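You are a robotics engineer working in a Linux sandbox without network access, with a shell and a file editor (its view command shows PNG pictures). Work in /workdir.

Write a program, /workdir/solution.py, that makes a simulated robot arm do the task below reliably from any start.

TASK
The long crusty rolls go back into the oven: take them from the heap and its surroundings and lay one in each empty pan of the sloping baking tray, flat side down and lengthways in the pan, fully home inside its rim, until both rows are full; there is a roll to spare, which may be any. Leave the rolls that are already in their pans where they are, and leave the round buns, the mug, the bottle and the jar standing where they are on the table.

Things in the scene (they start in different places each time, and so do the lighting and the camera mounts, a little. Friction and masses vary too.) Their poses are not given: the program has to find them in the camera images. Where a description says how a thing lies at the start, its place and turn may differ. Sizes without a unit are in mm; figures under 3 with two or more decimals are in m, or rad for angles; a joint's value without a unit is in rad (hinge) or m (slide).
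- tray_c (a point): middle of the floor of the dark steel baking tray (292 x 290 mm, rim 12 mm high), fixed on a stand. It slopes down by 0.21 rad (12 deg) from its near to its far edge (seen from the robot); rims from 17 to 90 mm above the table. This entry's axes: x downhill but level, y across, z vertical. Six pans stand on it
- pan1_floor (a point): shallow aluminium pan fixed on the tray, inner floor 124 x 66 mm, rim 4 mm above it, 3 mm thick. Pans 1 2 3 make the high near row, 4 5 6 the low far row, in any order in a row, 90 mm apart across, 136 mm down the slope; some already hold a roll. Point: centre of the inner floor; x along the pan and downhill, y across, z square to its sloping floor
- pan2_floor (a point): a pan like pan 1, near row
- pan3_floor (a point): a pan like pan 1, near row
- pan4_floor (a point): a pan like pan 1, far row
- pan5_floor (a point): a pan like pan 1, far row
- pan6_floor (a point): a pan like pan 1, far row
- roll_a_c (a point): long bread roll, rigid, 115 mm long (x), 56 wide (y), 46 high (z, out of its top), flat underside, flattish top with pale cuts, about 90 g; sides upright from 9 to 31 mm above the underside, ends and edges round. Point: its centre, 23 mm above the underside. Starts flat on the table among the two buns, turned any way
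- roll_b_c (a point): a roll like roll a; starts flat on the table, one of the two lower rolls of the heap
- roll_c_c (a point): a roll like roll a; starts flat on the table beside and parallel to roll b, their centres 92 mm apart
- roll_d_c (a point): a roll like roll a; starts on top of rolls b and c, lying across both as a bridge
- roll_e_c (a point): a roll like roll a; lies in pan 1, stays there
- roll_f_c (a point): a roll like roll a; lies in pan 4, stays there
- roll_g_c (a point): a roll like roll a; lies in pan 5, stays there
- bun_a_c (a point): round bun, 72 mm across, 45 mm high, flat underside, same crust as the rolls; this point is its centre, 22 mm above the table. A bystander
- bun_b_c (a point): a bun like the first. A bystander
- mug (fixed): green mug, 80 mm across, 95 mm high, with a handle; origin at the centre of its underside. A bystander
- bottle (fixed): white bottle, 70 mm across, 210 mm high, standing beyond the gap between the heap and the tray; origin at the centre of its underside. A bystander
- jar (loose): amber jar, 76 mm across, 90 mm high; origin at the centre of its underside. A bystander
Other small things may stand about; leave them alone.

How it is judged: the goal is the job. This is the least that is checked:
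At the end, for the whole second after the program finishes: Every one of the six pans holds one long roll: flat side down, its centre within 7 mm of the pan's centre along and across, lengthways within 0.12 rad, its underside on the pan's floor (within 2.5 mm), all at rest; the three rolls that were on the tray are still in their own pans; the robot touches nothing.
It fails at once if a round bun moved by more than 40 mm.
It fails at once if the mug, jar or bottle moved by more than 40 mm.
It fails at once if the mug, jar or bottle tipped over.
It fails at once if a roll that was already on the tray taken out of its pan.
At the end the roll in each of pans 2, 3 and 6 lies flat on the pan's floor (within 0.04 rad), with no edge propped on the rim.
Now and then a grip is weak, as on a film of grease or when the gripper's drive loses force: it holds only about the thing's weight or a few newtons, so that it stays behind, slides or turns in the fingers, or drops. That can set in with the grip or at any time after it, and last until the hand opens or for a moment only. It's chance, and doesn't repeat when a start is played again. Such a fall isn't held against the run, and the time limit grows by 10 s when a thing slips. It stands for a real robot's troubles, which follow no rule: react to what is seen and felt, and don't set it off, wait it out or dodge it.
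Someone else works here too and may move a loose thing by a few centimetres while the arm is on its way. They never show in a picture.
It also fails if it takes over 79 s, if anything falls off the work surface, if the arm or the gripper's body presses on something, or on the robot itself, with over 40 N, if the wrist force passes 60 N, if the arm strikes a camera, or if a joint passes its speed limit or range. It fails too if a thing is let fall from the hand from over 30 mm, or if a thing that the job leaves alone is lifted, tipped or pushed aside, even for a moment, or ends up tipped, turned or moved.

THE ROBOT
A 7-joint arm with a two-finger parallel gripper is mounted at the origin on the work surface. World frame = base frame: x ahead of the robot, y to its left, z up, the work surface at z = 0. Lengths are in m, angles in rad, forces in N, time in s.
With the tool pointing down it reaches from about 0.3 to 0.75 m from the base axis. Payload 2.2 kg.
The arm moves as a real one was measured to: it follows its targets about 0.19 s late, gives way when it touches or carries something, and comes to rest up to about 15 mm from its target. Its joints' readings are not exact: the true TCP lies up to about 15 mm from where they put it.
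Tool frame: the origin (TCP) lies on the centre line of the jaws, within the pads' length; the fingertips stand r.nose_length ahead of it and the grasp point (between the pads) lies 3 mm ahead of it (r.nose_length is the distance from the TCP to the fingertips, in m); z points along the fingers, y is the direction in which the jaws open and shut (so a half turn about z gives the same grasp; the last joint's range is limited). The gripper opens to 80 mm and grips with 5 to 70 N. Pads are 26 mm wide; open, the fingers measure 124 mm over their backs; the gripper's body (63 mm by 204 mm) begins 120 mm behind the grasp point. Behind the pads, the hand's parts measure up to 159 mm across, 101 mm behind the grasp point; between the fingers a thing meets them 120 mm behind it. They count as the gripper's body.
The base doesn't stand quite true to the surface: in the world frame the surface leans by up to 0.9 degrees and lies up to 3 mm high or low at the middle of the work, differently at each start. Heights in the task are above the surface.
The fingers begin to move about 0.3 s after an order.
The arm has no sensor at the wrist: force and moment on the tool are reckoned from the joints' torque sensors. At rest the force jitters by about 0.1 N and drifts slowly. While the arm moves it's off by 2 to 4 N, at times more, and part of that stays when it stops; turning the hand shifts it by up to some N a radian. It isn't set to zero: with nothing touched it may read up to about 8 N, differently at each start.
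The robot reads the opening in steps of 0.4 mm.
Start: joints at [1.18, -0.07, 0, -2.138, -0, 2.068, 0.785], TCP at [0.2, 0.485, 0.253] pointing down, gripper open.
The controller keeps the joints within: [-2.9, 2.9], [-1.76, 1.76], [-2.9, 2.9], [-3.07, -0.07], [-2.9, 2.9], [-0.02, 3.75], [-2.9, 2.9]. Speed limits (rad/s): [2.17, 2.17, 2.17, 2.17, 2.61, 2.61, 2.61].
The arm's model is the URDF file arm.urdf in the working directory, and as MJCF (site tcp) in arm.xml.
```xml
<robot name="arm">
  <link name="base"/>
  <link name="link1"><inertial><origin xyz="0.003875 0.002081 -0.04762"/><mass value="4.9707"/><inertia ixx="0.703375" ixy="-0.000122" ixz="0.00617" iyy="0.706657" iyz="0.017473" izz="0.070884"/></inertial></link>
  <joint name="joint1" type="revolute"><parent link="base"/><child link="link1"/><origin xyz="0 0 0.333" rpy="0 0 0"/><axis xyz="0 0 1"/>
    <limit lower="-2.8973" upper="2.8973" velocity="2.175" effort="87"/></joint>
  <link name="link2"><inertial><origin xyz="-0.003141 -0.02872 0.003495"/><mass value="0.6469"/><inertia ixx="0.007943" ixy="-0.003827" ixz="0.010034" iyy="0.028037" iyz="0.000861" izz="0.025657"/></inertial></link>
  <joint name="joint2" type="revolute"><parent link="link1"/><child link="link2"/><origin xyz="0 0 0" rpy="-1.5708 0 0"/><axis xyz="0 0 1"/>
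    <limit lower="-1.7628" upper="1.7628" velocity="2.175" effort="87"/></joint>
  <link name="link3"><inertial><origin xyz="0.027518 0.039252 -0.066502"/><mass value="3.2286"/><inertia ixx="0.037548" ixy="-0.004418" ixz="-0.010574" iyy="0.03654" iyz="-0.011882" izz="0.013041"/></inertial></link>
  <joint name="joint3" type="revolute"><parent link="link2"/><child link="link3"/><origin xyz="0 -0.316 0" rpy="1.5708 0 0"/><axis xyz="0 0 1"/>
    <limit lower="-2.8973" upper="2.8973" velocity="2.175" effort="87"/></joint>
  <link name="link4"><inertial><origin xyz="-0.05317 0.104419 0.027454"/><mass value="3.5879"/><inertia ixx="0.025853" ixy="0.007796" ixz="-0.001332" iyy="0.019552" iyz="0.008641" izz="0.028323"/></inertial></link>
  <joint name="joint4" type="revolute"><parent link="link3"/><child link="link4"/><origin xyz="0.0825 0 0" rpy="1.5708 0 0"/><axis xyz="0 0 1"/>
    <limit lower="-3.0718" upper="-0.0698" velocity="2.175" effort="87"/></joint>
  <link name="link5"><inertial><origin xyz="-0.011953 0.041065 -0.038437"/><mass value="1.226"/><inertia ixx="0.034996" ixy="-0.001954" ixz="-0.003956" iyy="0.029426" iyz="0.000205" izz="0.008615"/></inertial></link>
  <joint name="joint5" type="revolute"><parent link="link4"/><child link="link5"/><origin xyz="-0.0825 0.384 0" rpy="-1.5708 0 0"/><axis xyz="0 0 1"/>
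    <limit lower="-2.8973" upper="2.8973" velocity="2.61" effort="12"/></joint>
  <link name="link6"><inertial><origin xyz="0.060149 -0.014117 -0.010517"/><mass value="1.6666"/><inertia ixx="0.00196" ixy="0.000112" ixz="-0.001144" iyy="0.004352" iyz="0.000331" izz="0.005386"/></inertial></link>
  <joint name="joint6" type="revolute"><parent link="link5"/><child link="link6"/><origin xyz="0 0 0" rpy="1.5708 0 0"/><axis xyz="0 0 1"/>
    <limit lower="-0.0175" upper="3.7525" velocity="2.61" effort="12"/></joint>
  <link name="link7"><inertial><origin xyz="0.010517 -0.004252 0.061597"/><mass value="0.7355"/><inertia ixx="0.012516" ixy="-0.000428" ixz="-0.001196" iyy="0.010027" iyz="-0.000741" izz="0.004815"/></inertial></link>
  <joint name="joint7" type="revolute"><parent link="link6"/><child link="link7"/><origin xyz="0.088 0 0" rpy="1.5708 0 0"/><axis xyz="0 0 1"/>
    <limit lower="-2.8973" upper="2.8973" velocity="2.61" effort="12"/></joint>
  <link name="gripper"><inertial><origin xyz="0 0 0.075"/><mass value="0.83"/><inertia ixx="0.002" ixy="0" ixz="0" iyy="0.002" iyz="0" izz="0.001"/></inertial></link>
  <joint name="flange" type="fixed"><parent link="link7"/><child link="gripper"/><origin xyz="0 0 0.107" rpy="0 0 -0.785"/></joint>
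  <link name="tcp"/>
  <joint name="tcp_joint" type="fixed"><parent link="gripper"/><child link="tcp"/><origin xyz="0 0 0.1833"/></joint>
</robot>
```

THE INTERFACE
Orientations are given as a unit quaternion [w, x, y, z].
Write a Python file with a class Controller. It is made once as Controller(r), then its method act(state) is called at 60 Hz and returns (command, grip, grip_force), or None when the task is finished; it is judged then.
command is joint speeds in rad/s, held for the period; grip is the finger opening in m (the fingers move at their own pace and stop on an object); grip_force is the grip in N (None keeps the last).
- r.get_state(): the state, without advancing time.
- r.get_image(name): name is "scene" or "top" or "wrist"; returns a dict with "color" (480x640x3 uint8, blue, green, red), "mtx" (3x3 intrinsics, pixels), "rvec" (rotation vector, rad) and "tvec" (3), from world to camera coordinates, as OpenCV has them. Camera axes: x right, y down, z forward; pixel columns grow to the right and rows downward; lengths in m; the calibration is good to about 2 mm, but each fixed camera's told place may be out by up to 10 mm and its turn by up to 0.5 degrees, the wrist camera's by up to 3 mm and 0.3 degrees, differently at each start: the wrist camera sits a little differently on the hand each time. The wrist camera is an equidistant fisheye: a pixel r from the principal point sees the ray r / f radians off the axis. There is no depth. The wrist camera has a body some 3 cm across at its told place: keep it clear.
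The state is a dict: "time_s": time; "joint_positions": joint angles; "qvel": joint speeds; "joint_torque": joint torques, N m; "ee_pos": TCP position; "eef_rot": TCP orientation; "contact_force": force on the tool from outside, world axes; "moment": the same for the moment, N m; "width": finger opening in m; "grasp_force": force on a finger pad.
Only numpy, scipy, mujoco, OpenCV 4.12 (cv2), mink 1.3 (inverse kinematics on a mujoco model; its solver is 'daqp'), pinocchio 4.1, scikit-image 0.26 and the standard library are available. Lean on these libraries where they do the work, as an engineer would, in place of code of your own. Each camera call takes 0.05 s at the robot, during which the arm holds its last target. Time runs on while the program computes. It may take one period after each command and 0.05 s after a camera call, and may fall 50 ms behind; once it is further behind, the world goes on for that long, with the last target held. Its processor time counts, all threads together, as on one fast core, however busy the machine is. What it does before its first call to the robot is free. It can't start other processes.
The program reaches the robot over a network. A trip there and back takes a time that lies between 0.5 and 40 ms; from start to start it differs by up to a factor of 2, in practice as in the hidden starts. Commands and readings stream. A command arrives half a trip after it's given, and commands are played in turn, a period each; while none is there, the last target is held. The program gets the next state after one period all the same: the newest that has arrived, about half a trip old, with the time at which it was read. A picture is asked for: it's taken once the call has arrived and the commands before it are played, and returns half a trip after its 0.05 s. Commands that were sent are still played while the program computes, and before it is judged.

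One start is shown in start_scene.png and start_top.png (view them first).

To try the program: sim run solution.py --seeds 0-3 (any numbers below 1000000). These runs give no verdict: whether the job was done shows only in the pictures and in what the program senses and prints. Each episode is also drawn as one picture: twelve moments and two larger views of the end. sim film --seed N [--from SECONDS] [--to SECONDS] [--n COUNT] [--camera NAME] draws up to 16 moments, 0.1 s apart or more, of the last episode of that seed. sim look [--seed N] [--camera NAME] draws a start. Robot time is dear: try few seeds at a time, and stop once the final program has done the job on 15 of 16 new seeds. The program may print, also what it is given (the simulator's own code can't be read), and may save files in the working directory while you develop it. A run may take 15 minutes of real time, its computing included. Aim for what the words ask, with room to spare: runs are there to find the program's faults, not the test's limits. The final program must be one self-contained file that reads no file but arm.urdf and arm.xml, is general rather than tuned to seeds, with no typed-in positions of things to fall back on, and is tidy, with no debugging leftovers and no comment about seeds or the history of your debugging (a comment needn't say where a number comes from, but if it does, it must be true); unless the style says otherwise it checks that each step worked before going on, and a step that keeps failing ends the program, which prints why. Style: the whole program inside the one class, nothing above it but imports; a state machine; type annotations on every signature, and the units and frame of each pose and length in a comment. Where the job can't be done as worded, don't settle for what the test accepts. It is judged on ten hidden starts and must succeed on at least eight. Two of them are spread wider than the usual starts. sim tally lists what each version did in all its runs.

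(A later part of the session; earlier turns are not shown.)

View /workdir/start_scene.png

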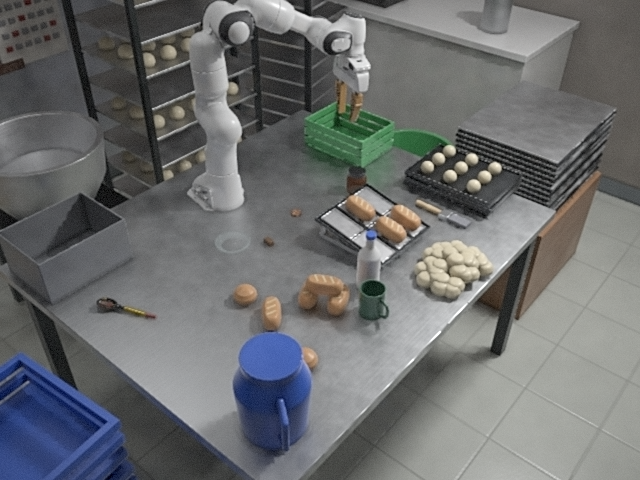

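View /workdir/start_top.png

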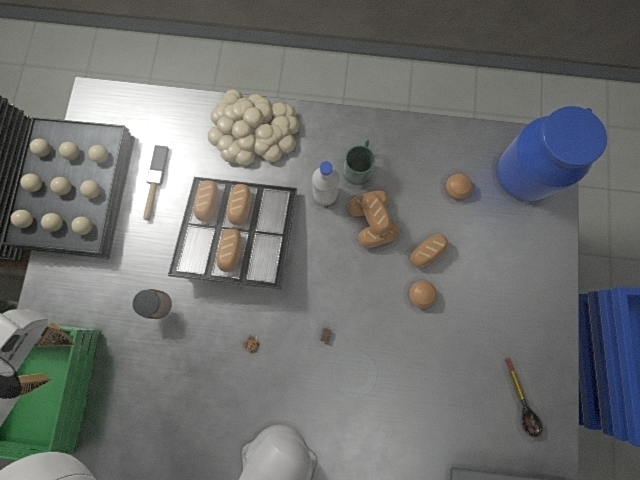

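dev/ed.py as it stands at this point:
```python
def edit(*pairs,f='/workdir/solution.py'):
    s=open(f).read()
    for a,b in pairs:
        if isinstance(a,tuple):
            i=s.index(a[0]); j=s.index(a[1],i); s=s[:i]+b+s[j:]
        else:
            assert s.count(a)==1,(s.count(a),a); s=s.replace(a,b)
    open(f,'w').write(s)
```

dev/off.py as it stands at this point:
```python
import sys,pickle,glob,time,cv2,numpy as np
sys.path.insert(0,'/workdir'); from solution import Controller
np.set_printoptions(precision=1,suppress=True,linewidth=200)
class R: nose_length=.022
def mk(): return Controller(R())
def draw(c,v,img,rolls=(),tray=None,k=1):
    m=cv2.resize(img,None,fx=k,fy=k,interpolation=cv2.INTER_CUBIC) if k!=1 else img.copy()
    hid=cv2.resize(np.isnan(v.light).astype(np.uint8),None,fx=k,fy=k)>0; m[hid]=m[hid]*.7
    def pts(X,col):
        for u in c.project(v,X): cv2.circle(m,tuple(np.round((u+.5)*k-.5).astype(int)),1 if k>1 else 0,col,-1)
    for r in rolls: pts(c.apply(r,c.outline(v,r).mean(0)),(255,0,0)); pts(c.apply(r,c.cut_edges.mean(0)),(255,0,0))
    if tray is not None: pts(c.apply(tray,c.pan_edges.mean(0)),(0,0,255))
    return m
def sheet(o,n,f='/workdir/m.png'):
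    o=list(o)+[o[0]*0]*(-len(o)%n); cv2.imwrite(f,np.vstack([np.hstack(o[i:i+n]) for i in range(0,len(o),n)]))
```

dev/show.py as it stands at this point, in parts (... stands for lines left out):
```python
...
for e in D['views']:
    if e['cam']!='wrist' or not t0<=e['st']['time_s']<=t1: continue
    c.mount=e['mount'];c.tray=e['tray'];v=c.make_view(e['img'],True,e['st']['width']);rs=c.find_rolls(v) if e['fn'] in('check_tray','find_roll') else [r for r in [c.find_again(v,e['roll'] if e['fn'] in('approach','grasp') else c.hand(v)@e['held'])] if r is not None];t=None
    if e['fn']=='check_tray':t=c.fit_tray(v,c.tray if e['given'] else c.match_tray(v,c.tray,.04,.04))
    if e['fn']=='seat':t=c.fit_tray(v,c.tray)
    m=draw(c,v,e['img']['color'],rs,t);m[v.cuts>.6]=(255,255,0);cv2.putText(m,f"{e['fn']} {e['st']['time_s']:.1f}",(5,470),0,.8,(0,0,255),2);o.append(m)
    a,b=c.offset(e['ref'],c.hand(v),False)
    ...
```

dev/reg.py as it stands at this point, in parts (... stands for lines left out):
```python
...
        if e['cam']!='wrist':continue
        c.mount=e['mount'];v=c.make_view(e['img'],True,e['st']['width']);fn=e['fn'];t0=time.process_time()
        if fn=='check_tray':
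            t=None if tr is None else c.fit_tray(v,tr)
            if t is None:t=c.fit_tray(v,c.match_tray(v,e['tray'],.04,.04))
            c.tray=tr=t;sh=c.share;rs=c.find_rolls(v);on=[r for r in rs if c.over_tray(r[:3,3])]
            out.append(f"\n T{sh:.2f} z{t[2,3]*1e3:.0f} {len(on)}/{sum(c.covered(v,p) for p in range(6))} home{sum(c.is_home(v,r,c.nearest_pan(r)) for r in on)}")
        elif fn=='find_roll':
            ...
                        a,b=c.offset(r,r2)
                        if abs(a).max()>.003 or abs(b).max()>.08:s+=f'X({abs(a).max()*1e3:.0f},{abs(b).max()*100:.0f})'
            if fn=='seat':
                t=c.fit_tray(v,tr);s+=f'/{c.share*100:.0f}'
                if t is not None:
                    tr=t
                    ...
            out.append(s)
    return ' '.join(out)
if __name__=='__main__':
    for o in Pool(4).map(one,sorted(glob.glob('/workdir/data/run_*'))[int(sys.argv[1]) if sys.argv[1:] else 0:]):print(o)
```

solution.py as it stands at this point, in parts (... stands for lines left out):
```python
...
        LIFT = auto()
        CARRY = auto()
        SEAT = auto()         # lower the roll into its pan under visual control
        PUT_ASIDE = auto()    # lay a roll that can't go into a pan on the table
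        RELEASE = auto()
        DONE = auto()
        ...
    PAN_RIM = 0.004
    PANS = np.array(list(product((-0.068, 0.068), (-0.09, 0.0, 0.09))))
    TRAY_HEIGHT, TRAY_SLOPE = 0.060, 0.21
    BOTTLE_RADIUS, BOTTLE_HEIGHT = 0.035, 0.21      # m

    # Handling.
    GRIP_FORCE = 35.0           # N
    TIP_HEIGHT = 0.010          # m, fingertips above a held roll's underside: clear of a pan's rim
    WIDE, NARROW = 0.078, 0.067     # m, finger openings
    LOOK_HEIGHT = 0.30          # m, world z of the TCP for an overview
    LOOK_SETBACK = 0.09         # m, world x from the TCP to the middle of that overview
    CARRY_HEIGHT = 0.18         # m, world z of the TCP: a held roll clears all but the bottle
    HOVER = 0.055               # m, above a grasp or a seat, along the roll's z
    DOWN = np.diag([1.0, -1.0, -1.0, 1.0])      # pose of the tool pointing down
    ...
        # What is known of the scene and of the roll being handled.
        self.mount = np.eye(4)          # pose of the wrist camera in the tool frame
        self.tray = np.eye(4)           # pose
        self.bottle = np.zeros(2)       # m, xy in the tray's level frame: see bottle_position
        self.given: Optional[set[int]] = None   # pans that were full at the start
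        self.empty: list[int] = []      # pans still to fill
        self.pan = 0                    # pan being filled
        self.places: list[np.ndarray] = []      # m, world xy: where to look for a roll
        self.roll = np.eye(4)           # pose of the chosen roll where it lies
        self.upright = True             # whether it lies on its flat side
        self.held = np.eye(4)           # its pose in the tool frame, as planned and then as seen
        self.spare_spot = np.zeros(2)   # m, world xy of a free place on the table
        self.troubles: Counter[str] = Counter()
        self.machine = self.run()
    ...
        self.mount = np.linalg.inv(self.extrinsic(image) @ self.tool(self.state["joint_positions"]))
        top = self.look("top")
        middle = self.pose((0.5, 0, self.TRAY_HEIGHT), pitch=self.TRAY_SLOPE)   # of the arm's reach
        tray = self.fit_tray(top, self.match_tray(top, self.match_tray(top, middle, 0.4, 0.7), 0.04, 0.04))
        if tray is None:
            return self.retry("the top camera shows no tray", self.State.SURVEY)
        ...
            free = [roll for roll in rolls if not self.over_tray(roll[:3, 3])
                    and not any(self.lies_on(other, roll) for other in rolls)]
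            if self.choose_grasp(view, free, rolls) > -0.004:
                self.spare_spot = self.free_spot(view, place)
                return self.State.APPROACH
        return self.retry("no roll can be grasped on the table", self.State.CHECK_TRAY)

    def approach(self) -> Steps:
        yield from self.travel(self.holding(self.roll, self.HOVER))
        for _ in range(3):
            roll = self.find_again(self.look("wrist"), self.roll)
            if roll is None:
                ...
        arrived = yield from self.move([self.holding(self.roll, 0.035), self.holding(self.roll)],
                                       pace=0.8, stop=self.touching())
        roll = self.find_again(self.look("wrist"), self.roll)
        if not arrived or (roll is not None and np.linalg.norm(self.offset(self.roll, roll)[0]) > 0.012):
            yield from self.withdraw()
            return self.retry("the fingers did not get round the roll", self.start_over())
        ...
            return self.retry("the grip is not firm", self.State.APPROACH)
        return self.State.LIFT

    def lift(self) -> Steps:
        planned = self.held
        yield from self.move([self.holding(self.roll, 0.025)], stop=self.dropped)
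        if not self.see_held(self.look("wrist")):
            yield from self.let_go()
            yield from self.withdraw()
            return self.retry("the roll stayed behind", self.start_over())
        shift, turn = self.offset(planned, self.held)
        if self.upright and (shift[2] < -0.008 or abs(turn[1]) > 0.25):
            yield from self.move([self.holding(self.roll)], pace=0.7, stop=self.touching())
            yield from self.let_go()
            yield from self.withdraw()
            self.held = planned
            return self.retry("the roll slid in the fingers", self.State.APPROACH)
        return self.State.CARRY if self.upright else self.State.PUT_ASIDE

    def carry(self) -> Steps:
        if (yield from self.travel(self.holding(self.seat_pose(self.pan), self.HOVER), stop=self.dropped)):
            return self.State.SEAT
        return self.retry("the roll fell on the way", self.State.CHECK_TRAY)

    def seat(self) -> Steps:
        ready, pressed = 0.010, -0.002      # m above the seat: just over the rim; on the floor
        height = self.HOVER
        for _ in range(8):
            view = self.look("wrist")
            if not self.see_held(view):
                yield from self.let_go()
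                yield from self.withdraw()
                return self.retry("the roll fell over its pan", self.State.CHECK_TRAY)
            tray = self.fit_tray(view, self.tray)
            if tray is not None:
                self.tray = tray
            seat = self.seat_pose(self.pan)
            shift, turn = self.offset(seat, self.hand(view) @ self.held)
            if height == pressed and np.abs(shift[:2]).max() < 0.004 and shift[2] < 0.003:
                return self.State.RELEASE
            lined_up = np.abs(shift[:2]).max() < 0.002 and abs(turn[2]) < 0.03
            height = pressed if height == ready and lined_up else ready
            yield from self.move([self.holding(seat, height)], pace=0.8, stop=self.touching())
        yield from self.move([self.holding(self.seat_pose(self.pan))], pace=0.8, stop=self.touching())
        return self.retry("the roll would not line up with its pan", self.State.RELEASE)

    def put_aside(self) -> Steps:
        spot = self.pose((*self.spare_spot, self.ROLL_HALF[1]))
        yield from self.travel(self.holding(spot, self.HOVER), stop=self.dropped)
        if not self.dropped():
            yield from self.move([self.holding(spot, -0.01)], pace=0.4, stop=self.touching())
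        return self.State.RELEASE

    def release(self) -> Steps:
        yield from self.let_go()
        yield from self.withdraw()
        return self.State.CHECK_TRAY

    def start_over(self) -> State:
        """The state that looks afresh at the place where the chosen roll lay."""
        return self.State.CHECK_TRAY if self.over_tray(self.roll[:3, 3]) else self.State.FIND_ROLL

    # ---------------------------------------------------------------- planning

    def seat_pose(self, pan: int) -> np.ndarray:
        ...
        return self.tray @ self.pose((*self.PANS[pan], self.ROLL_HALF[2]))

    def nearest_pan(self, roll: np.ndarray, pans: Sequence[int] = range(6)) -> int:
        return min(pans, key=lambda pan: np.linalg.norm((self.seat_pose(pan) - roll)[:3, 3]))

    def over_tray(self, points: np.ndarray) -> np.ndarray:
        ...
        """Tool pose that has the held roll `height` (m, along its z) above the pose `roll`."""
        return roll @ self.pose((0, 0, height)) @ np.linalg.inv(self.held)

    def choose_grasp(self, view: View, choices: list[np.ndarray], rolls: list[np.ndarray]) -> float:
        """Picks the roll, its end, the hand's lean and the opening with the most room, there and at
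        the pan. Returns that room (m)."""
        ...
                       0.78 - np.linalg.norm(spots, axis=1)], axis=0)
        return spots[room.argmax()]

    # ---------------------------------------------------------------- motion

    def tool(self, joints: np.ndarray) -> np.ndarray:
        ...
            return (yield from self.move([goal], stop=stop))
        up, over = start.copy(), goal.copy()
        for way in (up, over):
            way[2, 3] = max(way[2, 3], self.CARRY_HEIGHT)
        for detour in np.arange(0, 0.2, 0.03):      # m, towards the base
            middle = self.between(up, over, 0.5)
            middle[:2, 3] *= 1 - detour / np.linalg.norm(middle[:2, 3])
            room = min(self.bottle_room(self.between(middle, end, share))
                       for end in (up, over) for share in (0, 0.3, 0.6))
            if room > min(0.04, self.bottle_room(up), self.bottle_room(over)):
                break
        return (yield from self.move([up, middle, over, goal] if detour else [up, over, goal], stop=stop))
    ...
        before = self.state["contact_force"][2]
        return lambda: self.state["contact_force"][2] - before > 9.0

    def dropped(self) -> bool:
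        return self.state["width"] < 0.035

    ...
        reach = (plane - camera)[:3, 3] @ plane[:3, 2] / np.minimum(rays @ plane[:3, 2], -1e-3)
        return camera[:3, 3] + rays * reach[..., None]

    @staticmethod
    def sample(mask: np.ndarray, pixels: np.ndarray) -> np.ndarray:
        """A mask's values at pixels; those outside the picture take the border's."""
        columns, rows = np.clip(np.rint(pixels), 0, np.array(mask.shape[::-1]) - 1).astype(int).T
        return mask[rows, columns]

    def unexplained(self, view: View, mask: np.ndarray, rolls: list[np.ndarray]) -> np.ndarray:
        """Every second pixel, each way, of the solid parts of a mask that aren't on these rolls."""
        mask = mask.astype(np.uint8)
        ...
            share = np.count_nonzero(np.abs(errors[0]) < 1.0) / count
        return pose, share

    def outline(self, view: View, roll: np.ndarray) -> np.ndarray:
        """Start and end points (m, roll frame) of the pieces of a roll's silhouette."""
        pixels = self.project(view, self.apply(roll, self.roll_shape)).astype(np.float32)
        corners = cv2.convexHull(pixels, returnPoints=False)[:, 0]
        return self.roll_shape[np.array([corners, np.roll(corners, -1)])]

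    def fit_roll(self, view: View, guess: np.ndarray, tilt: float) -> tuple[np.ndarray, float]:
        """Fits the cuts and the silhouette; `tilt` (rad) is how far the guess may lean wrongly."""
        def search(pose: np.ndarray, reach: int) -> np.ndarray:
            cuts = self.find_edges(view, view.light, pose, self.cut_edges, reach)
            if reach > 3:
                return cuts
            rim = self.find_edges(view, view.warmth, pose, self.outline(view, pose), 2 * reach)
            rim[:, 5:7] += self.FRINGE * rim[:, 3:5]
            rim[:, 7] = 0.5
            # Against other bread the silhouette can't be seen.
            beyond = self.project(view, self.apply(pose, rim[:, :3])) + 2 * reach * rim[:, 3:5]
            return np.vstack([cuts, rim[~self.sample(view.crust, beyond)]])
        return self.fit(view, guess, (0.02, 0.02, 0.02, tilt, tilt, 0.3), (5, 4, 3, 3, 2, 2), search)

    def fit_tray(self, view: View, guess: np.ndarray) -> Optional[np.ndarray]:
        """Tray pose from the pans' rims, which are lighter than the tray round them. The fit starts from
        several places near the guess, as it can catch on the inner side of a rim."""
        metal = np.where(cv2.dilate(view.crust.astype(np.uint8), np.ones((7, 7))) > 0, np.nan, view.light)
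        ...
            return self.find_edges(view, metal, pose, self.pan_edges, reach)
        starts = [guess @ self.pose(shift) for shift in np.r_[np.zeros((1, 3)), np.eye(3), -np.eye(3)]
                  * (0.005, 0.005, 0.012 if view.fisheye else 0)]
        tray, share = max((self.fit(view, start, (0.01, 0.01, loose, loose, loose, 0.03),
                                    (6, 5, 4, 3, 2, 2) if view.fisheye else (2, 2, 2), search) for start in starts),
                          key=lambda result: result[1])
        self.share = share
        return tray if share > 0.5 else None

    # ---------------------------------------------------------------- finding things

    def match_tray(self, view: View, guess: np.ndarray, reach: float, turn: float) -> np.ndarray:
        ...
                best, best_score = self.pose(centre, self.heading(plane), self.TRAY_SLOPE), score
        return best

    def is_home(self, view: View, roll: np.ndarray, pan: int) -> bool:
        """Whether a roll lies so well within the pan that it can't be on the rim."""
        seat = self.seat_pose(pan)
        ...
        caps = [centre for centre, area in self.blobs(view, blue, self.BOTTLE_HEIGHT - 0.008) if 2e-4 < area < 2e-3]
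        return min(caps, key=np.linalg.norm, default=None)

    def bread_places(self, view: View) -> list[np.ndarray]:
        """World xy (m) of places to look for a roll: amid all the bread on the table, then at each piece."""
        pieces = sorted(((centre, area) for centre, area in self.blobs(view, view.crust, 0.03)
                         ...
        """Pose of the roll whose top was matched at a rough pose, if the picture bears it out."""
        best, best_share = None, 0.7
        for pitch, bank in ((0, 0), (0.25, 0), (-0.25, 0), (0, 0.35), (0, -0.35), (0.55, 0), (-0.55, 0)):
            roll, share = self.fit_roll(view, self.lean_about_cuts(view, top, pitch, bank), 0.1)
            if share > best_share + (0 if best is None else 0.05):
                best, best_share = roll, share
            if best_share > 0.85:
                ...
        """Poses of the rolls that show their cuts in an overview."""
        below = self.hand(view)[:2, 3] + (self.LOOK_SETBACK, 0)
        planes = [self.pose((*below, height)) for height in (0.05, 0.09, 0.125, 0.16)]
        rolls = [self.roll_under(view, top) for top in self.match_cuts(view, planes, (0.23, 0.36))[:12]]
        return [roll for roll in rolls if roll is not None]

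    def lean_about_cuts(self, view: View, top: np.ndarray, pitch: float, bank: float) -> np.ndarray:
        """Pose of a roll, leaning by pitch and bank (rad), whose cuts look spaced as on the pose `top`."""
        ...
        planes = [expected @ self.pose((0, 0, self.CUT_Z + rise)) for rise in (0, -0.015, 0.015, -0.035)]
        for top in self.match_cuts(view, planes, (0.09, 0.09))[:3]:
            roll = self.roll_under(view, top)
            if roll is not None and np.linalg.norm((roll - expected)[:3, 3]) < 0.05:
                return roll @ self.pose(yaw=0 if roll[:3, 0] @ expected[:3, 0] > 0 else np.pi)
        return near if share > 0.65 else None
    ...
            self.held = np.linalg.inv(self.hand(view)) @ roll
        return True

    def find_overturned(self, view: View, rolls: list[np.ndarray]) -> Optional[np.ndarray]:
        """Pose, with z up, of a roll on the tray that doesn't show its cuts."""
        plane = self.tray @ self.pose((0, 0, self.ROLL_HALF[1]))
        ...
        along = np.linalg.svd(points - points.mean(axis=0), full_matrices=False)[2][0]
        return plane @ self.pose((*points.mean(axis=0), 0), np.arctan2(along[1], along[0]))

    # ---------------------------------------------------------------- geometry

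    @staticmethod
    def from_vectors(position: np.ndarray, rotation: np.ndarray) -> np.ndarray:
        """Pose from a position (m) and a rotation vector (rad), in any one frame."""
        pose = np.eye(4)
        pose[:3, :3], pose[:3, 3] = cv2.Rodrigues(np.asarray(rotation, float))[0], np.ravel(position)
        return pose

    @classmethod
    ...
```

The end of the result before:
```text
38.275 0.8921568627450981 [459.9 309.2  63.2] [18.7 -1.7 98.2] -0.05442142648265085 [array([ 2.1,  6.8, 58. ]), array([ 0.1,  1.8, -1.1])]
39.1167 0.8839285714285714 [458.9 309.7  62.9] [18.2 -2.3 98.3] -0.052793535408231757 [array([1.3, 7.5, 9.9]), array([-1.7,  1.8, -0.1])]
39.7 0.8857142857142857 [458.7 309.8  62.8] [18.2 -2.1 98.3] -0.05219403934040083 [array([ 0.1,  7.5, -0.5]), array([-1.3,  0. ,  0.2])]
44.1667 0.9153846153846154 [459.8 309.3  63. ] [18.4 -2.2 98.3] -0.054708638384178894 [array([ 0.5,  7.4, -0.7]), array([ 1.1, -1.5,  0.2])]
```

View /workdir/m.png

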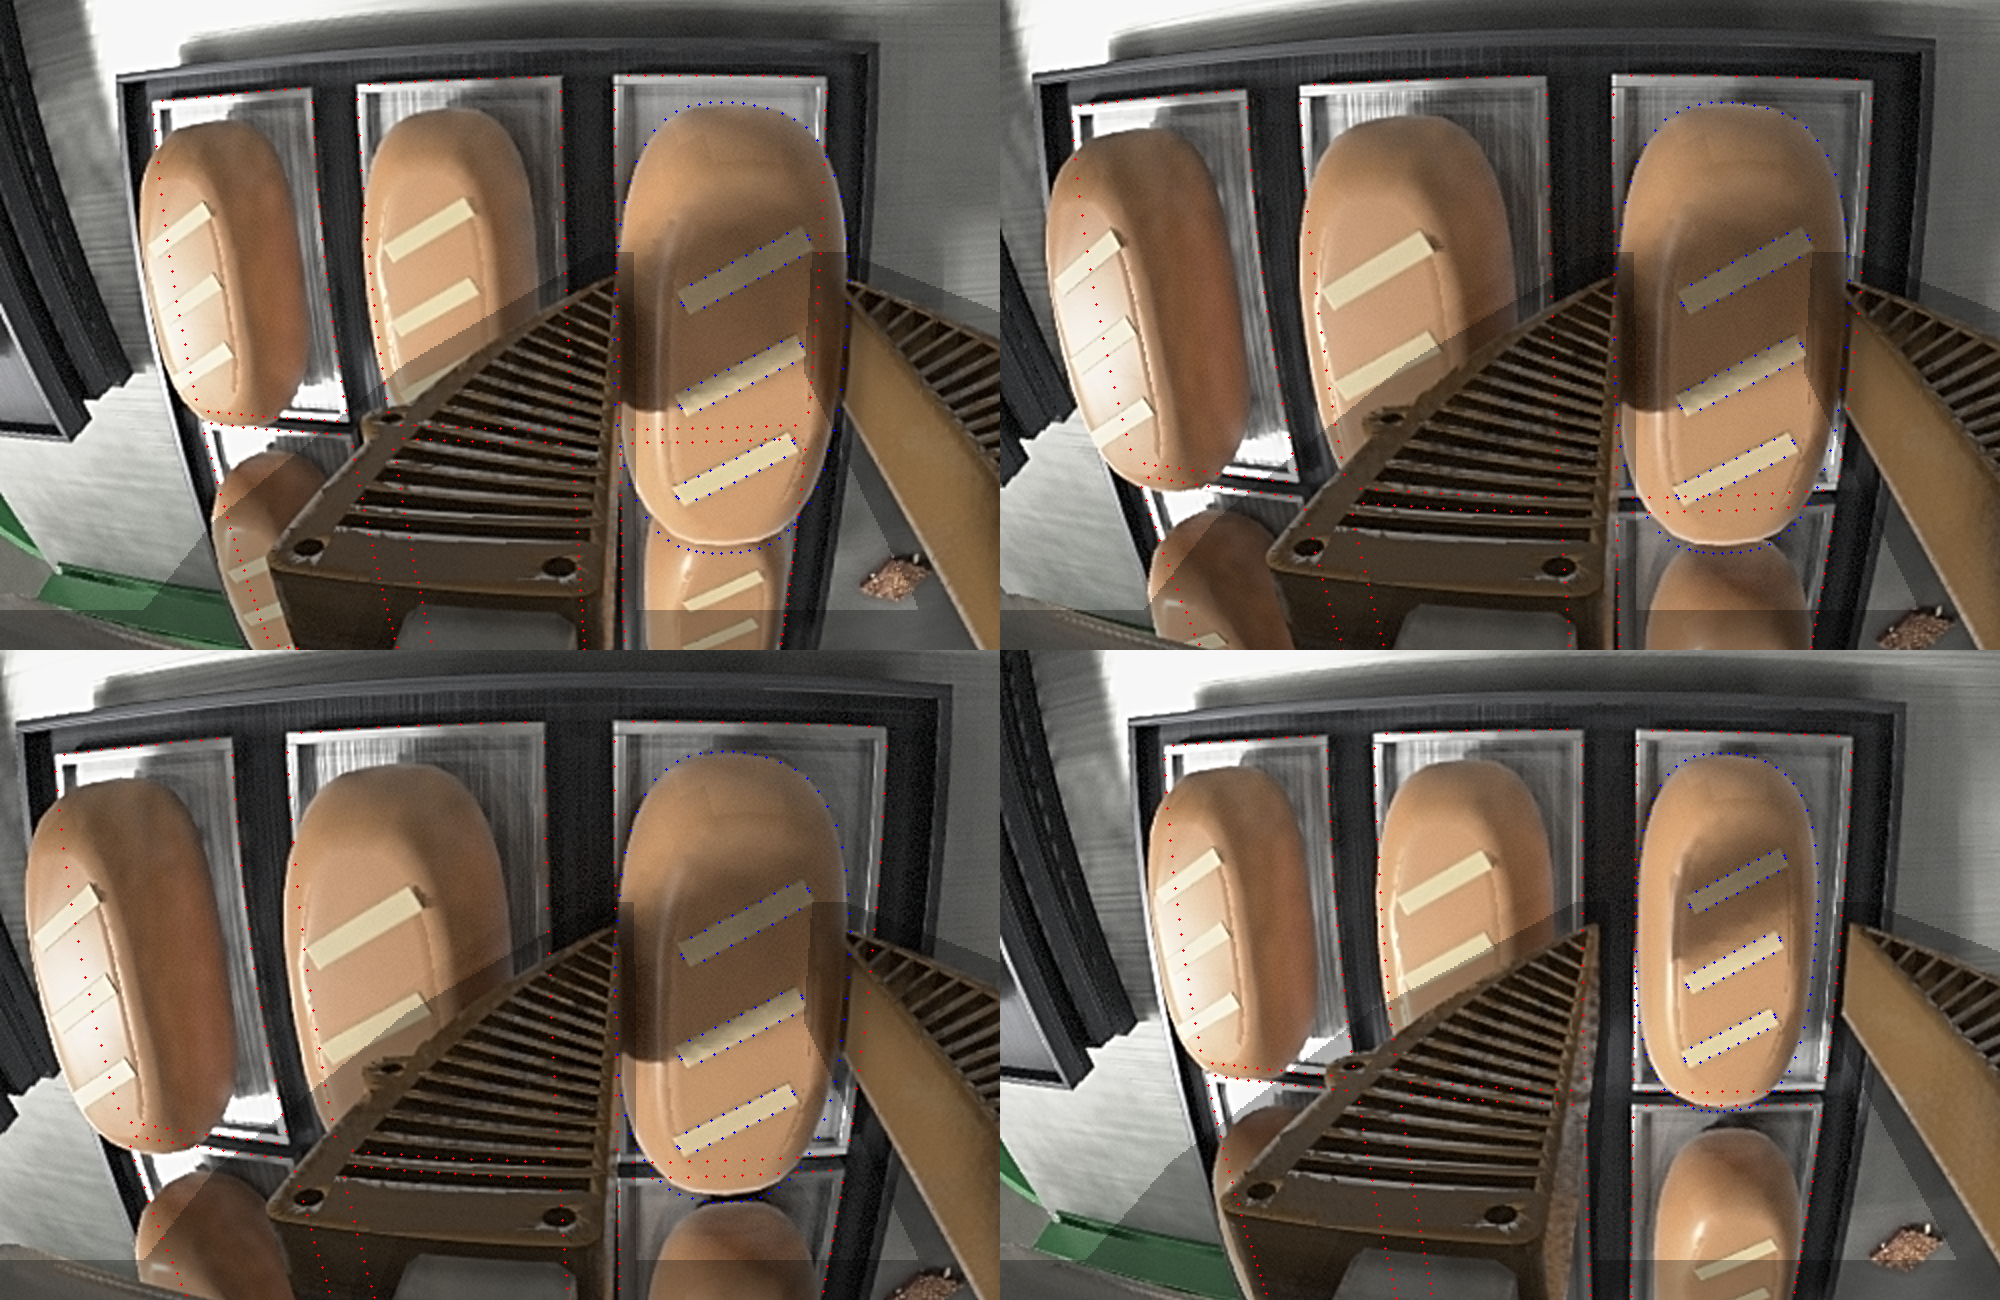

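```bash
cd /workdir/dev; python - <<'E'
from ed import edit
edit(
("        PUT_ASIDE = auto()","        PUT_BACK = auto()     # lay a slipping roll where it came from, to grasp it anew\n        PUT_ASIDE = auto()"),
(("        self.bottle = np.zeros(2)","        self.given:"),"        self.columns = np.zeros((0, 4))     # tall things, m: world xy less the tray's, radius, height\n"),
(("        self.held = np.eye(4) ","        self.spare_spot"),'''        self.planned = np.eye(4)        # its pose in the tool frame, as planned for the grasp
        self.held = np.eye(4)           # the same, as last seen
        self.misses: list[np.ndarray] = []      # m, world: where a roll could not be taken
'''),
("    BOTTLE_RADIUS, BOTTLE_HEIGHT = 0.035, 0.21      # m\n","    BOTTLE_RADIUS, BOTTLE_HEIGHT = 0.035, 0.21      # m\n    JUG_HEIGHT = 0.35           # m, allowed for the big blue jug at the table's corner\n"),
("    CARRY_HEIGHT = 0.18         # m, world z of the TCP: a held roll clears all but the bottle","    CARRY_HEIGHT = 0.095        # m above the tray's centre: clear of its rolls, the heap, mug and jar"),
(("        tray = self.fit_tray(top, self.match","    def approach"),'''        tray = self.find_tray(top, self.match_tray(top, middle, 0.4, 0.7))
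        if tray is None:
            return self.retry("the top camera shows no tray", self.State.SURVEY)
        bottle = self.find_bottle(top)
        if bottle is None:
            bottle = self.find_bottle(self.look("scene"))
        if bottle is None:
            return self.retry("the bottle is not to be seen", self.State.SURVEY)
        # Kept relative to the tray, so that its exact pose corrects the fixed camera's error.
        self.columns = np.array([(*bottle, self.BOTTLE_RADIUS, self.BOTTLE_HEIGHT)]
                                + [(*point, 0, self.JUG_HEIGHT) for point in self.find_jug(top)])
        self.columns[:, :2] -= tray[:2, 3]
        self.tray = tray
        return self.State.CHECK_TRAY

    def check_tray(self) -> Steps:
        self.opening, self.held = self.WIDE, self.planned
        yield from self.travel(self.overview(self.tray[:2, 3]))
        view = self.look("wrist")
        tray = self.find_tray(view, self.tray)
        if tray is None:
            return self.retry("the wrist camera shows no tray", self.State.CHECK_TRAY)
        self.tray = tray
        if self.given is None:
            self.given = {pan for pan in range(6) if self.covered(view, pan)}
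        rolls = self.find_rolls(view)
        rolls += self.find_rolls_in_pans(view, rolls)
        full, astray = set(self.given), []
        for roll in (roll for roll in rolls if self.over_tray(roll[:3, 3])):
            pan = self.nearest_pan(roll)
            if self.is_home(view, roll, pan):
                full.add(pan)
            elif pan not in self.given or self.distance(roll, self.seat_pose(pan)) > 0.025:
                astray.append(roll)
        if 6 - len(full) < len(self.empty):
            self.troubles.clear()
        # The pans farthest from the bread come first, so that fewer rolls are carried over full ones.
        self.empty = sorted(set(range(6)) - full, key=lambda pan: -self.seat_pose(pan)[1, 3])
        if not self.empty:
            print(f"All six pans are full after {self.state['time_s']:.1f} s")
            return self.State.DONE
        overturned = self.find_overturned(view, rolls)
        for roll in sorted(astray + overturned, key=lambda roll: -roll[2, 3]):
            self.pan = self.nearest_pan(roll, self.empty)
            self.upright = any(roll is other for other in astray)
            in_the_way = self.distance(roll, self.seat_pose(self.pan)) < 0.1
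            if self.choose_grasp(view, [roll], rolls + overturned) > (-0.02 if in_the_way else 0):
                return self.retry("a roll lies astray on the tray", self.State.APPROACH)
        clear = [pan for pan in self.empty if not self.covered(view, pan)]
        if not clear:
            return self.retry("a roll that can't be grasped blocks a pan", self.State.CHECK_TRAY)
        self.pan, self.upright = clear[0], True
        self.places = self.bread_places(self.look("top"))
        return self.State.FIND_ROLL

    def find_roll(self) -> Steps:
        self.opening = self.WIDE
        for place in self.places:
            yield from self.travel(self.overview(place))
            view = self.look("wrist")
            rolls = self.find_rolls(view)
            free = [roll for roll in rolls if not self.over_tray(roll[:3, 3])
                    and not any(self.lies_on(other, roll) for other in rolls)]
            if self.choose_grasp(view, free, rolls) > -0.004:
                self.spare_spot = self.free_spot(view, place)
                return self.State.APPROACH
        return self.retry("no roll can be grasped on the table", self.State.CHECK_TRAY)

'''),
("    def approach(self) -> Steps:\n","    def approach(self) -> Steps:\n        self.held = self.planned\n"),
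(("    def lift(","    def release("),'''    def lift(self) -> Steps:
        firm = yield from self.move([self.holding(self.roll, 0.025)], stop=self.slipping())
        if not self.see_held(self.look("wrist")):
            yield from self.let_go()
            yield from self.withdraw()
            return self.retry("the roll stayed behind", self.start_over())
        shift, turn = self.offset(self.planned, self.held)
        if not firm or shift[2] < -0.008 or abs(turn[1]) > 0.25:
            return self.retry("the roll slipped as it was lifted", self.State.PUT_BACK)
        return self.State.CARRY if self.upright else self.State.PUT_ASIDE

    def carry(self) -> Steps:
        if (yield from self.travel(self.placing(self.HOVER), stop=self.slipping())):
            return self.State.SEAT
        if not self.see_held(self.look("wrist")):
            return self.retry("the roll fell on the way", self.State.CHECK_TRAY)
        # It is set down at whichever end of the way is nearer.
        tool = self.tool(self.reference[-1])
        back = self.distance(tool, self.roll) < self.distance(tool, self.seat_pose(self.pan))
        return self.retry("the roll slipped on the way", self.State.PUT_BACK if back else self.State.SEAT)

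    def seat(self) -> Steps:
        ready, pressed = 0.010, -0.002      # m above the seat: just over the rim; on the floor
        height = self.HOVER
        if self.distance(self.tool(self.reference[-1]), self.placing(height)) > 0.005:
            yield from self.travel(self.placing(height), stop=self.dropped)
        for _ in range(8):
            view = self.look("wrist")
            if not self.see_held(view):
                return self.retry("the roll fell near its pan", self.State.RELEASE)
            tray = self.find_tray(view, self.tray)
            if tray is not None:
                self.tray = tray
            shift, turn = self.offset(self.seat_pose(self.pan), self.hand(view) @ self.held)
            aside = np.abs(shift[:2]).max()
            lowest = shift[2] - 0.05 * abs(np.sin(turn[1]))     # m, its lower end above the floor
            if lowest < 0.003 and aside < 0.004 and abs(turn[2]) < 0.06:
                return self.State.RELEASE
            height = pressed if height == ready and aside < 0.002 and abs(turn[2]) < 0.03 else ready
            yield from self.move([self.placing(height)], pace=0.8, stop=self.touching())
        yield from self.move([self.placing(0)], pace=0.8, stop=self.touching())
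        return self.retry("the roll would not line up with its pan", self.State.RELEASE)

    def put_back(self) -> Steps:
        if self.distance(self.tool(self.reference[-1]), self.holding(self.roll)) > 0.04:
            yield from self.travel(self.holding(self.roll, 0.025), stop=self.dropped)
        if self.dropped():
            return self.retry("the roll fell on the way", self.State.RELEASE)
        yield from self.move([self.holding(self.roll, 0.001)], pace=0.8, stop=self.touching())
        yield from self.let_go()
        yield from self.withdraw()
        return self.State.APPROACH

    def put_aside(self) -> Steps:
        spot = self.pose((*self.spare_spot, self.ROLL_HALF[1]))
        if (yield from self.travel(self.holding(spot, self.HOVER), stop=self.dropped)):
            yield from self.move([self.holding(spot, -0.015)], pace=0.4, stop=self.touching())
        return self.State.RELEASE

'''),
('''        """The state that looks afresh at the place where the chosen roll lay."""
''','''        """Notes a miss, and returns the state that looks afresh at where the chosen roll lay."""
        self.misses.append(self.roll[:3, 3])
'''),
("key=lambda pan: np.linalg.norm((self.seat_pose(pan) - roll)[:3, 3]))","key=lambda pan: self.distance(roll, self.seat_pose(pan)))"),
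("np.linalg.norm((roll - expected)[:3, 3]) < 0.05","self.distance(roll, expected) < 0.05"),
("np.linalg.norm(self.offset(self.roll, roll)[0]) > 0.012","self.distance(self.roll, roll) > 0.012"),
('''    @staticmethod
    def heading(''','''    @staticmethod
    def distance(first: np.ndarray, second: np.ndarray) -> float:
        """Between the origins of two poses (m)."""
        return float(np.linalg.norm((first - second)[:3, 3]))

    @staticmethod
    def heading('''),
(("    def choose_grasp(","    # ---------------------------------------------------------------- motion"),'''    def placing(self, height: float) -> np.ndarray:
        """Tool pose that has the held roll `height` (m) above its seat. If the roll has turned in the
        fingers, the hand makes up for as much of that as it has room for; the rest settles in the pan."""
        turned = self.offset(self.planned, self.held)[1][1]     # rad, about the jaws' axis
        for left in (0, turned / 2, turned):
            rise = height + 0.05 * abs(np.sin(left))
            tool = self.holding(self.seat_pose(self.pan) @ self.pose((0, 0, rise), pitch=left))
            if abs(turned - left) < 0.1 or (tool[2, 2] < -0.8 and self.hand_room(tool) > 0.01
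                                            and self.reachable(tool)):
                break
        return tool

    def choose_grasp(self, view: View, choices: list[np.ndarray], rolls: list[np.ndarray]) -> float:
        """Picks the roll, its end, the hand's lean and the opening with the most room, there and at
        the pan. Returns the room (m) at the roll."""
        options = []
        for roll in choices:
            obstacles = self.obstacles(view, roll, rolls)
            misses = sum(np.linalg.norm(roll[:3, 3] - miss) < 0.012 for miss in self.misses)
            for flip, lean in product((0, np.pi), (0, -0.2, 0.2, -0.4)):
                turned = roll @ self.pose(yaw=flip)
                rise = self.TIP_HEIGHT + self.robot.nose_length - self.ROLL_HALF[2] + 0.008 * abs(lean)
                square = self.pose((0, 0, rise), pitch=lean) @ self.DOWN    # tool in the roll frame
                # The hand follows a roll that lies tipped sideways only so far: the jaws right it.
                bank = np.arcsin(turned[2, 1])
                grasp = self.from_vectors((0, 0, 0), (np.clip(bank, -0.3, 0.3) - bank, 0, 0)) @ square
                tool, at_pan = turned @ grasp, self.seat_pose(self.pan) @ square
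                yaw = abs(self.heading(tool))
                if yaw > 2.3:
                    continue
                hand_rooms = np.array([self.hand_room(tool), self.hand_room(at_pan)])
                for opening in (self.WIDE, self.NARROW):
                    room = min(self.finger_room(tool, opening, obstacles), hand_rooms[0])
                    score = (min(room, 0.012) + 3 * min(room, 0) + np.minimum(hand_rooms, 0.025).sum()
                             + 0.1 * opening + 0.1 * roll[2, 3] - 0.01 * misses
                             - 0.01 * abs(lean) - 0.001 * yaw - 0.03 * (1 + tool[2, 2]))
                    options.append((score, room, turned, grasp, opening, at_pan))
        for _, room, roll, grasp, opening, at_pan in sorted(options, key=lambda option: -option[0]):
            above = self.pose((0, 0, -0.12))
            if all(self.reachable(tool) for tool in (roll @ grasp, roll @ grasp @ above, at_pan)):
                self.roll, self.planned, self.opening = roll, np.linalg.inv(grasp), opening
                return room
        return -np.inf

    def obstacles(self, view: View, chosen: np.ndarray, rolls: list[np.ndarray]) -> np.ndarray:
        """World points (m) on the other rolls, the tray's rim, and all that is coloured, taken as bun-high."""
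        coloured = (view.hsv[..., 1] > 80) & (view.hsv[..., 2] > 40) & np.isfinite(view.light)
        points = self.on_plane(view, self.unexplained(view, coloured, rolls), self.pose((0, 0, 0.025)))
        points[:, 2] = 0.04
        rim = self.rectangle(self.tray @ self.pose((0, 0, 0.008)), self.TRAY_HALF, (30, 30))[0]
        return np.vstack([points, rim] + [self.apply(roll, self.roll_shape) for roll in rolls if roll is not chosen])

    def finger_room(self, tool: np.ndarray, opening: float, obstacles: np.ndarray) -> float:
        """Gap (m) between the open fingers and those world points that stand above their tips."""
        x, y, z = self.apply(np.linalg.inv(tool), obstacles).T
        height = self.robot.nose_length - z
        thickness = np.clip(0.005 + 0.33 * height, 0.018, 0.04)
        beside = np.hypot(np.maximum(np.abs(x) - 0.013, 0), np.maximum(np.abs(y) - opening / 2, 0)) - thickness
        return float(np.min(beside[height > -0.004], initial=1.0))

    def hand_room(self, tool: np.ndarray) -> float:
        """Gap (m) between the tall things and the hand with its camera and a held roll."""
        columns = np.repeat(self.columns, 15, axis=0)
        heights = np.tile(np.linspace(0, 1, 15), len(self.columns)) * columns[:, 3]
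        axes = self.apply(np.linalg.inv(tool), np.c_[columns[:, :2] + self.tray[:2, 3], heights])
        boxes = np.array([                                  # centre and half sizes, m, tool frame
            [(0, 0, -0.2), (0.032, 0.102, 0.083)],          # body
            [(0, 0, -0.09), (0.015, 0.08, 0.03)],           # finger roots
            [(0, 0, -0.02), (0.013, 0.062, 0.042)],         # fingers
            [(0, 0, 0.009), self.ROLL_HALF],
            [self.mount[:3, 3], (0.02, 0.02, 0.02)]])
        gaps = np.maximum(np.abs(axes[:, None] - boxes[:, 0]) - boxes[:, 1], 0)
        beside = np.linalg.norm(gaps[..., :2], axis=-1) - columns[:, 2:3]
        return float(np.where(gaps[..., 2] > 0.012, np.maximum(beside, gaps[..., 2]), beside).min())

    def free_spot(self, view: View, near: np.ndarray) -> np.ndarray:
        """World xy (m) of the emptiest place in sight and in reach round `near` (m, world xy)."""
        blocked = (view.hsv[..., 1] > 80) | view.crust | np.isnan(view.light)
        blocked[:3] = True      # the picture's far edge
        taken = self.on_plane(view, np.argwhere(blocked[::3, ::3])[:, ::-1] * 3.0, self.pose((0, 0, 0.025)))
        spots = near + np.mgrid[-0.12:0.12:13j, -0.2:0.2:21j].reshape(2, -1).T
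        room = np.min([cKDTree(taken[:, :2]).query(spots)[0],
                       cKDTree(self.columns[:, :2] + self.tray[:2, 3]).query(spots)[0] - 0.09,
                       np.linalg.norm(spots - self.tray[:2, 3], axis=1) - 0.2,
                       0.78 - np.linalg.norm(spots, axis=1)], axis=0)
        return spots[room.argmax()]

'''),
(("            way[2, 3] = max(way","        for detour"),'''            hang = way[2, 3] - self.apply(way @ self.held, self.roll_shape)[:, 2].min()     # m below the TCP
            way[2, 3] = max(way[2, 3], self.tray[2, 3] + self.CARRY_HEIGHT + hang)
'''),
("room = min(self.bottle_room(self.between","room = min(self.hand_room(self.between"),
("self.bottle_room(up), self.bottle_room(over)","self.hand_room(up), self.hand_room(over)"),
("    def dropped(",'''    def slipping(self) -> Callable[[], bool]:
        """A test of whether the grip has lost its force, or the jaws close in as the roll slides out."""
        before = self.state["width"]
        return lambda: self.state["grasp_force"] < 0.5 * self.GRIP_FORCE or self.state["width"] < before - 0.002

    def dropped('''),
("    def fit_tray(self, view: View, guess: np.ndarray) -> Optional[np.ndarray]:","    def fit_tray(self, view: View, guess: np.ndarray) -> tuple[np.ndarray, float]:"),
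(("        tray, share = max((self.fit(","    # ---------------------------------------------------------------- finding"),'''        reaches = (6, 5, 4, 3, 2, 2) if view.fisheye else (2, 2, 2)
        return max((self.fit(view, start, (0.01, 0.01, loose, loose, loose, 0.03), reaches, search)
                    for start in starts), key=lambda result: result[1])

'''),
('"""Tray pose from the pans\' rims, which are','"""Fits the pans\' rims, which are'),
("    def is_home(",'''    def find_tray(self, view: View, guess: np.ndarray) -> Optional[np.ndarray]:
        """Pose of the tray, which lies within a few cm of the guess."""
        tray, share = self.fit_tray(view, guess)
        if share < 0.85:
            tray, share = max((tray, share), self.fit_tray(view, self.match_tray(view, guess, 0.04, 0.04)),
                              key=lambda result: result[1])
        return tray if share > 0.65 else None

    def is_home('''),
("    def bread_places(",'''    def find_jug(self, view: View) -> np.ndarray:
        """World xy (m) round the big blue things near the arm's reach, as they hide the table."""
        blue = cv2.inRange(view.hsv, (100, 90, 60), (125, 255, 255))
        outlines = cv2.findContours(blue, cv2.RETR_EXTERNAL, cv2.CHAIN_APPROX_NONE)[0]
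        pixels = np.vstack([np.zeros((0, 2))] + [line[::6, 0] for line in outlines if cv2.contourArea(line) > 1000])
        points = self.on_plane(view, pixels, np.eye(4))[:, :2]
        return points[(np.linalg.norm(points, axis=1) < 0.95) & (points[:, 0] > 0.3)]

    def bread_places('''),
('''        rolls = [self.roll_under(view, top) for top in self.match_cuts(view, planes, (0.23, 0.36))[:12]]
        return [roll for roll in rolls if roll is not None]
''','''        rolls = []
        for top in self.match_cuts(view, planes, (0.23, 0.36))[:12]:
            if self.over_tray(top[:3, 3]):
                turn = self.pose(yaw=self.heading(top) - self.heading(self.tray))
                top[:3, :3] = (self.tray @ turn)[:3, :3]
            rolls.append(self.roll_under(view, top))
        return [roll for roll in rolls if roll is not None]

    def find_rolls_in_pans(self, view: View, known: list[np.ndarray]) -> list[np.ndarray]:
        """Poses of further rolls that lie in pans, with cuts too faint in the glare to be matched."""
        fits = [self.fit_roll(view, self.seat_pose(pan), 0.02) for pan in range(6) if self.covered(view, pan)
                and all(self.distance(roll, self.seat_pose(pan)) > 0.04 for roll in known)]
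        return [roll for roll, share in fits if share > 0.65]
'''),
("self.lean_about_cuts(view, top, pitch, bank), 0.1)","self.lean_about_cuts(view, top, pitch, bank),\n                                        0.1 if pitch or bank else 0.02)"),
(("    def find_overturned(","    # ---------------------------------------------------------------- geometry"),'''    def find_overturned(self, view: View, rolls: list[np.ndarray]) -> list[np.ndarray]:
        """Pose, with z up, of a roll on the tray that lies on its side or its top, if there is one."""
        plane = self.tray @ self.pose((0, 0, 0.026))
        known = rolls + [self.seat_pose(pan) for pan in self.given]
        points = self.on_plane(view, self.unexplained(view, view.crust, known), plane)
        points = self.apply(np.linalg.inv(plane), points[self.over_tray(points)])[:, :2]
        if len(points) < 500:
            return []
        centre = points.mean(axis=0)
        along = np.linalg.svd(points - centre, full_matrices=False)[2][0]
        guess = plane @ self.pose((*centre, 0), np.arctan2(along[1], along[0]))
        fits = []
        for bank in (np.pi / 2, -np.pi / 2, np.pi):
            tipped = self.from_vectors((0, 0, 0), (bank, 0, 0))
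            roll, share = self.fit(view, guess @ tipped, (0.01, 0.01, 0.01, 0.05, 0.05, 0.05), (8, 6, 4, 3, 2),
                                   lambda pose, reach: self.find_silhouette(view, pose, 2 * reach))
            fits.append((roll @ np.linalg.inv(tipped), share))
        roll, share = max(fits, key=lambda result: result[1])
        return [roll if share > 0.6 else guess]

'''),
(("    def outline(","    def fit_tray("),'''    def outline(self, view: View, roll: np.ndarray) -> np.ndarray:
        """Start and end points (m, roll frame) of the pieces of a roll's silhouette."""
        pixels = self.project(view, self.apply(roll, self.roll_shape)).astype(np.float32)
        corners = cv2.convexHull(pixels, returnPoints=False)[:, 0]
        return self.roll_shape[np.array([corners, np.roll(corners, -1)])]

    def find_silhouette(self, view: View, roll: np.ndarray, reach: int) -> np.ndarray:
        """Rows as from find_edges for a roll's silhouette, except where it lies against other bread."""
        rows = self.find_edges(view, view.warmth, roll, self.outline(view, roll), reach)
        rows[:, 5:7] += self.FRINGE * rows[:, 3:5]
        rows[:, 7] = 0.5
        beyond = self.project(view, self.apply(roll, rows[:, :3])) + reach * rows[:, 3:5]
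        return rows[~self.sample(view.crust, beyond)]

    def fit_roll(self, view: View, guess: np.ndarray, tilt: float) -> tuple[np.ndarray, float]:
        """Fits the cuts and then the silhouette too; `tilt` (rad) is how far the guess may lean wrongly."""
        def search(pose: np.ndarray, reach: int) -> np.ndarray:
            cuts = self.find_edges(view, view.light, pose, self.cut_edges, reach)
            return cuts if reach > 3 else np.vstack([cuts, self.find_silhouette(view, pose, 2 * reach)])
        return self.fit(view, guess, (0.02, 0.02, 0.02, tilt, tilt, 0.3), (5, 4, 3, 3, 2, 2), search)

'''),
)
edit(("t=s.fit_tray(v,s.tray);","t=s.find_tray(v,s.tray);"),("bottle=s.bottle,","columns=s.columns,"),("tool=s.holding(s.roll)","tool=s.roll@np.linalg.inv(s.planned)"),("s.held[2,0]","s.planned[2,0]"),
("bot{s.bottle_room(tool)*1e3:.0f},{s.bottle_room(s.holding(s.seat_pose(s.pan)))*1e3:.0f}","bot{s.hand_room(tool)*1e3:.0f},{s.hand_room(s.seat_pose(s.pan)@np.linalg.inv(s.planned))*1e3:.0f}"),
("            print()\n","            print()\n            w=[l[0]['time_s'] for l in s.L if l[4] in('LIFT','CARRY','SEAT') and l[0]['grasp_force']<20]\n            if w: print('WEAK',w[0],w[-1],len(w))\n"),f='wrap.txt')
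edit(("t=c.fit_tray(v,c.tray if e['given'] else c.match_tray(v,c.tray,.04,.04))","t=c.find_tray(v,c.tray)"),("t=c.fit_tray(v,c.tray)","t=c.find_tray(v,c.tray)"),f='show.py')
edit((("            t=None if tr","            c.tray=tr=t"),"            t=c.find_tray(v,e['tray'] if tr is None else tr)\n"),("sh=c.share;","sh=c.fit_tray(v,t)[1];"),
("t=c.fit_tray(v,tr);s+=f'/{c.share*100:.0f}'","""t,sh=c.fit_tray(v,tr);s+=f'/{sh*100:.0f}'
                for k in range(2):
                    t2=c.find_tray(v,t@c.from_vectors(rg.uniform(-1,1,3)*.012,rg.uniform(-1,1,3)*.02));P=c.pose((*c.PANS[e['pan']],0))
                    if t2 is None:s+='TN'
                    elif c.distance(t2@P,t@P)>.0015:s+=f'TX{c.distance(t2@P,t@P)*1e3:.0f}'"""),f='reg.py')
E
cat > t5.py <<'E'
from off import *
c=mk();V=[]
for f in sorted(glob.glob('/workdir/data/run_*'))[::2]:
    for e in pickle.load(open(f,'rb'))['views'][::2]:
        if e['fn'] in('lift','seat','approach'):
            c.mount=e['mount'];v=c.make_view(e['img'],True,e['st']['width']);r=c.find_again(v,e['roll'] if e['fn']=='approach' else c.hand(v)@e['held'])
            if r is not None:V.append((v,r))
S=c.roll_shape.copy()
for a in(0,1,2,3):
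  for b in(0,1.5,3,4.5):
    c.roll_shape=S.copy();c.roll_shape[256:320,0]*=1-a/54.8;c.roll_shape[320:384,0]*=1-b/51.3;c.roll_shape[384:,0]*=1-b/44
    print(a,b,round(np.mean([c.fit_roll(v,r,.05)[1] for v,r in V]),3),end=' | ')
  print()
E
export OMP_NUM_THREADS=1; cd ..; python dev/t5.py
```

```text
0 0 0.89 | 0 1.5 0.902 | 0 3 0.902 | 0 4.5 0.902 | 
1 0 0.908 | 1 1.5 0.959 | 1 3 0.96 | 1 4.5 0.96 | 
2 0 0.908 | 2 1.5 0.967 | 2 3 0.976 | 2 4.5 0.976 | 
3 0 0.906 | 3 1.5 0.967 | 3 3 0.976 | 3 4.5 0.976 |
```

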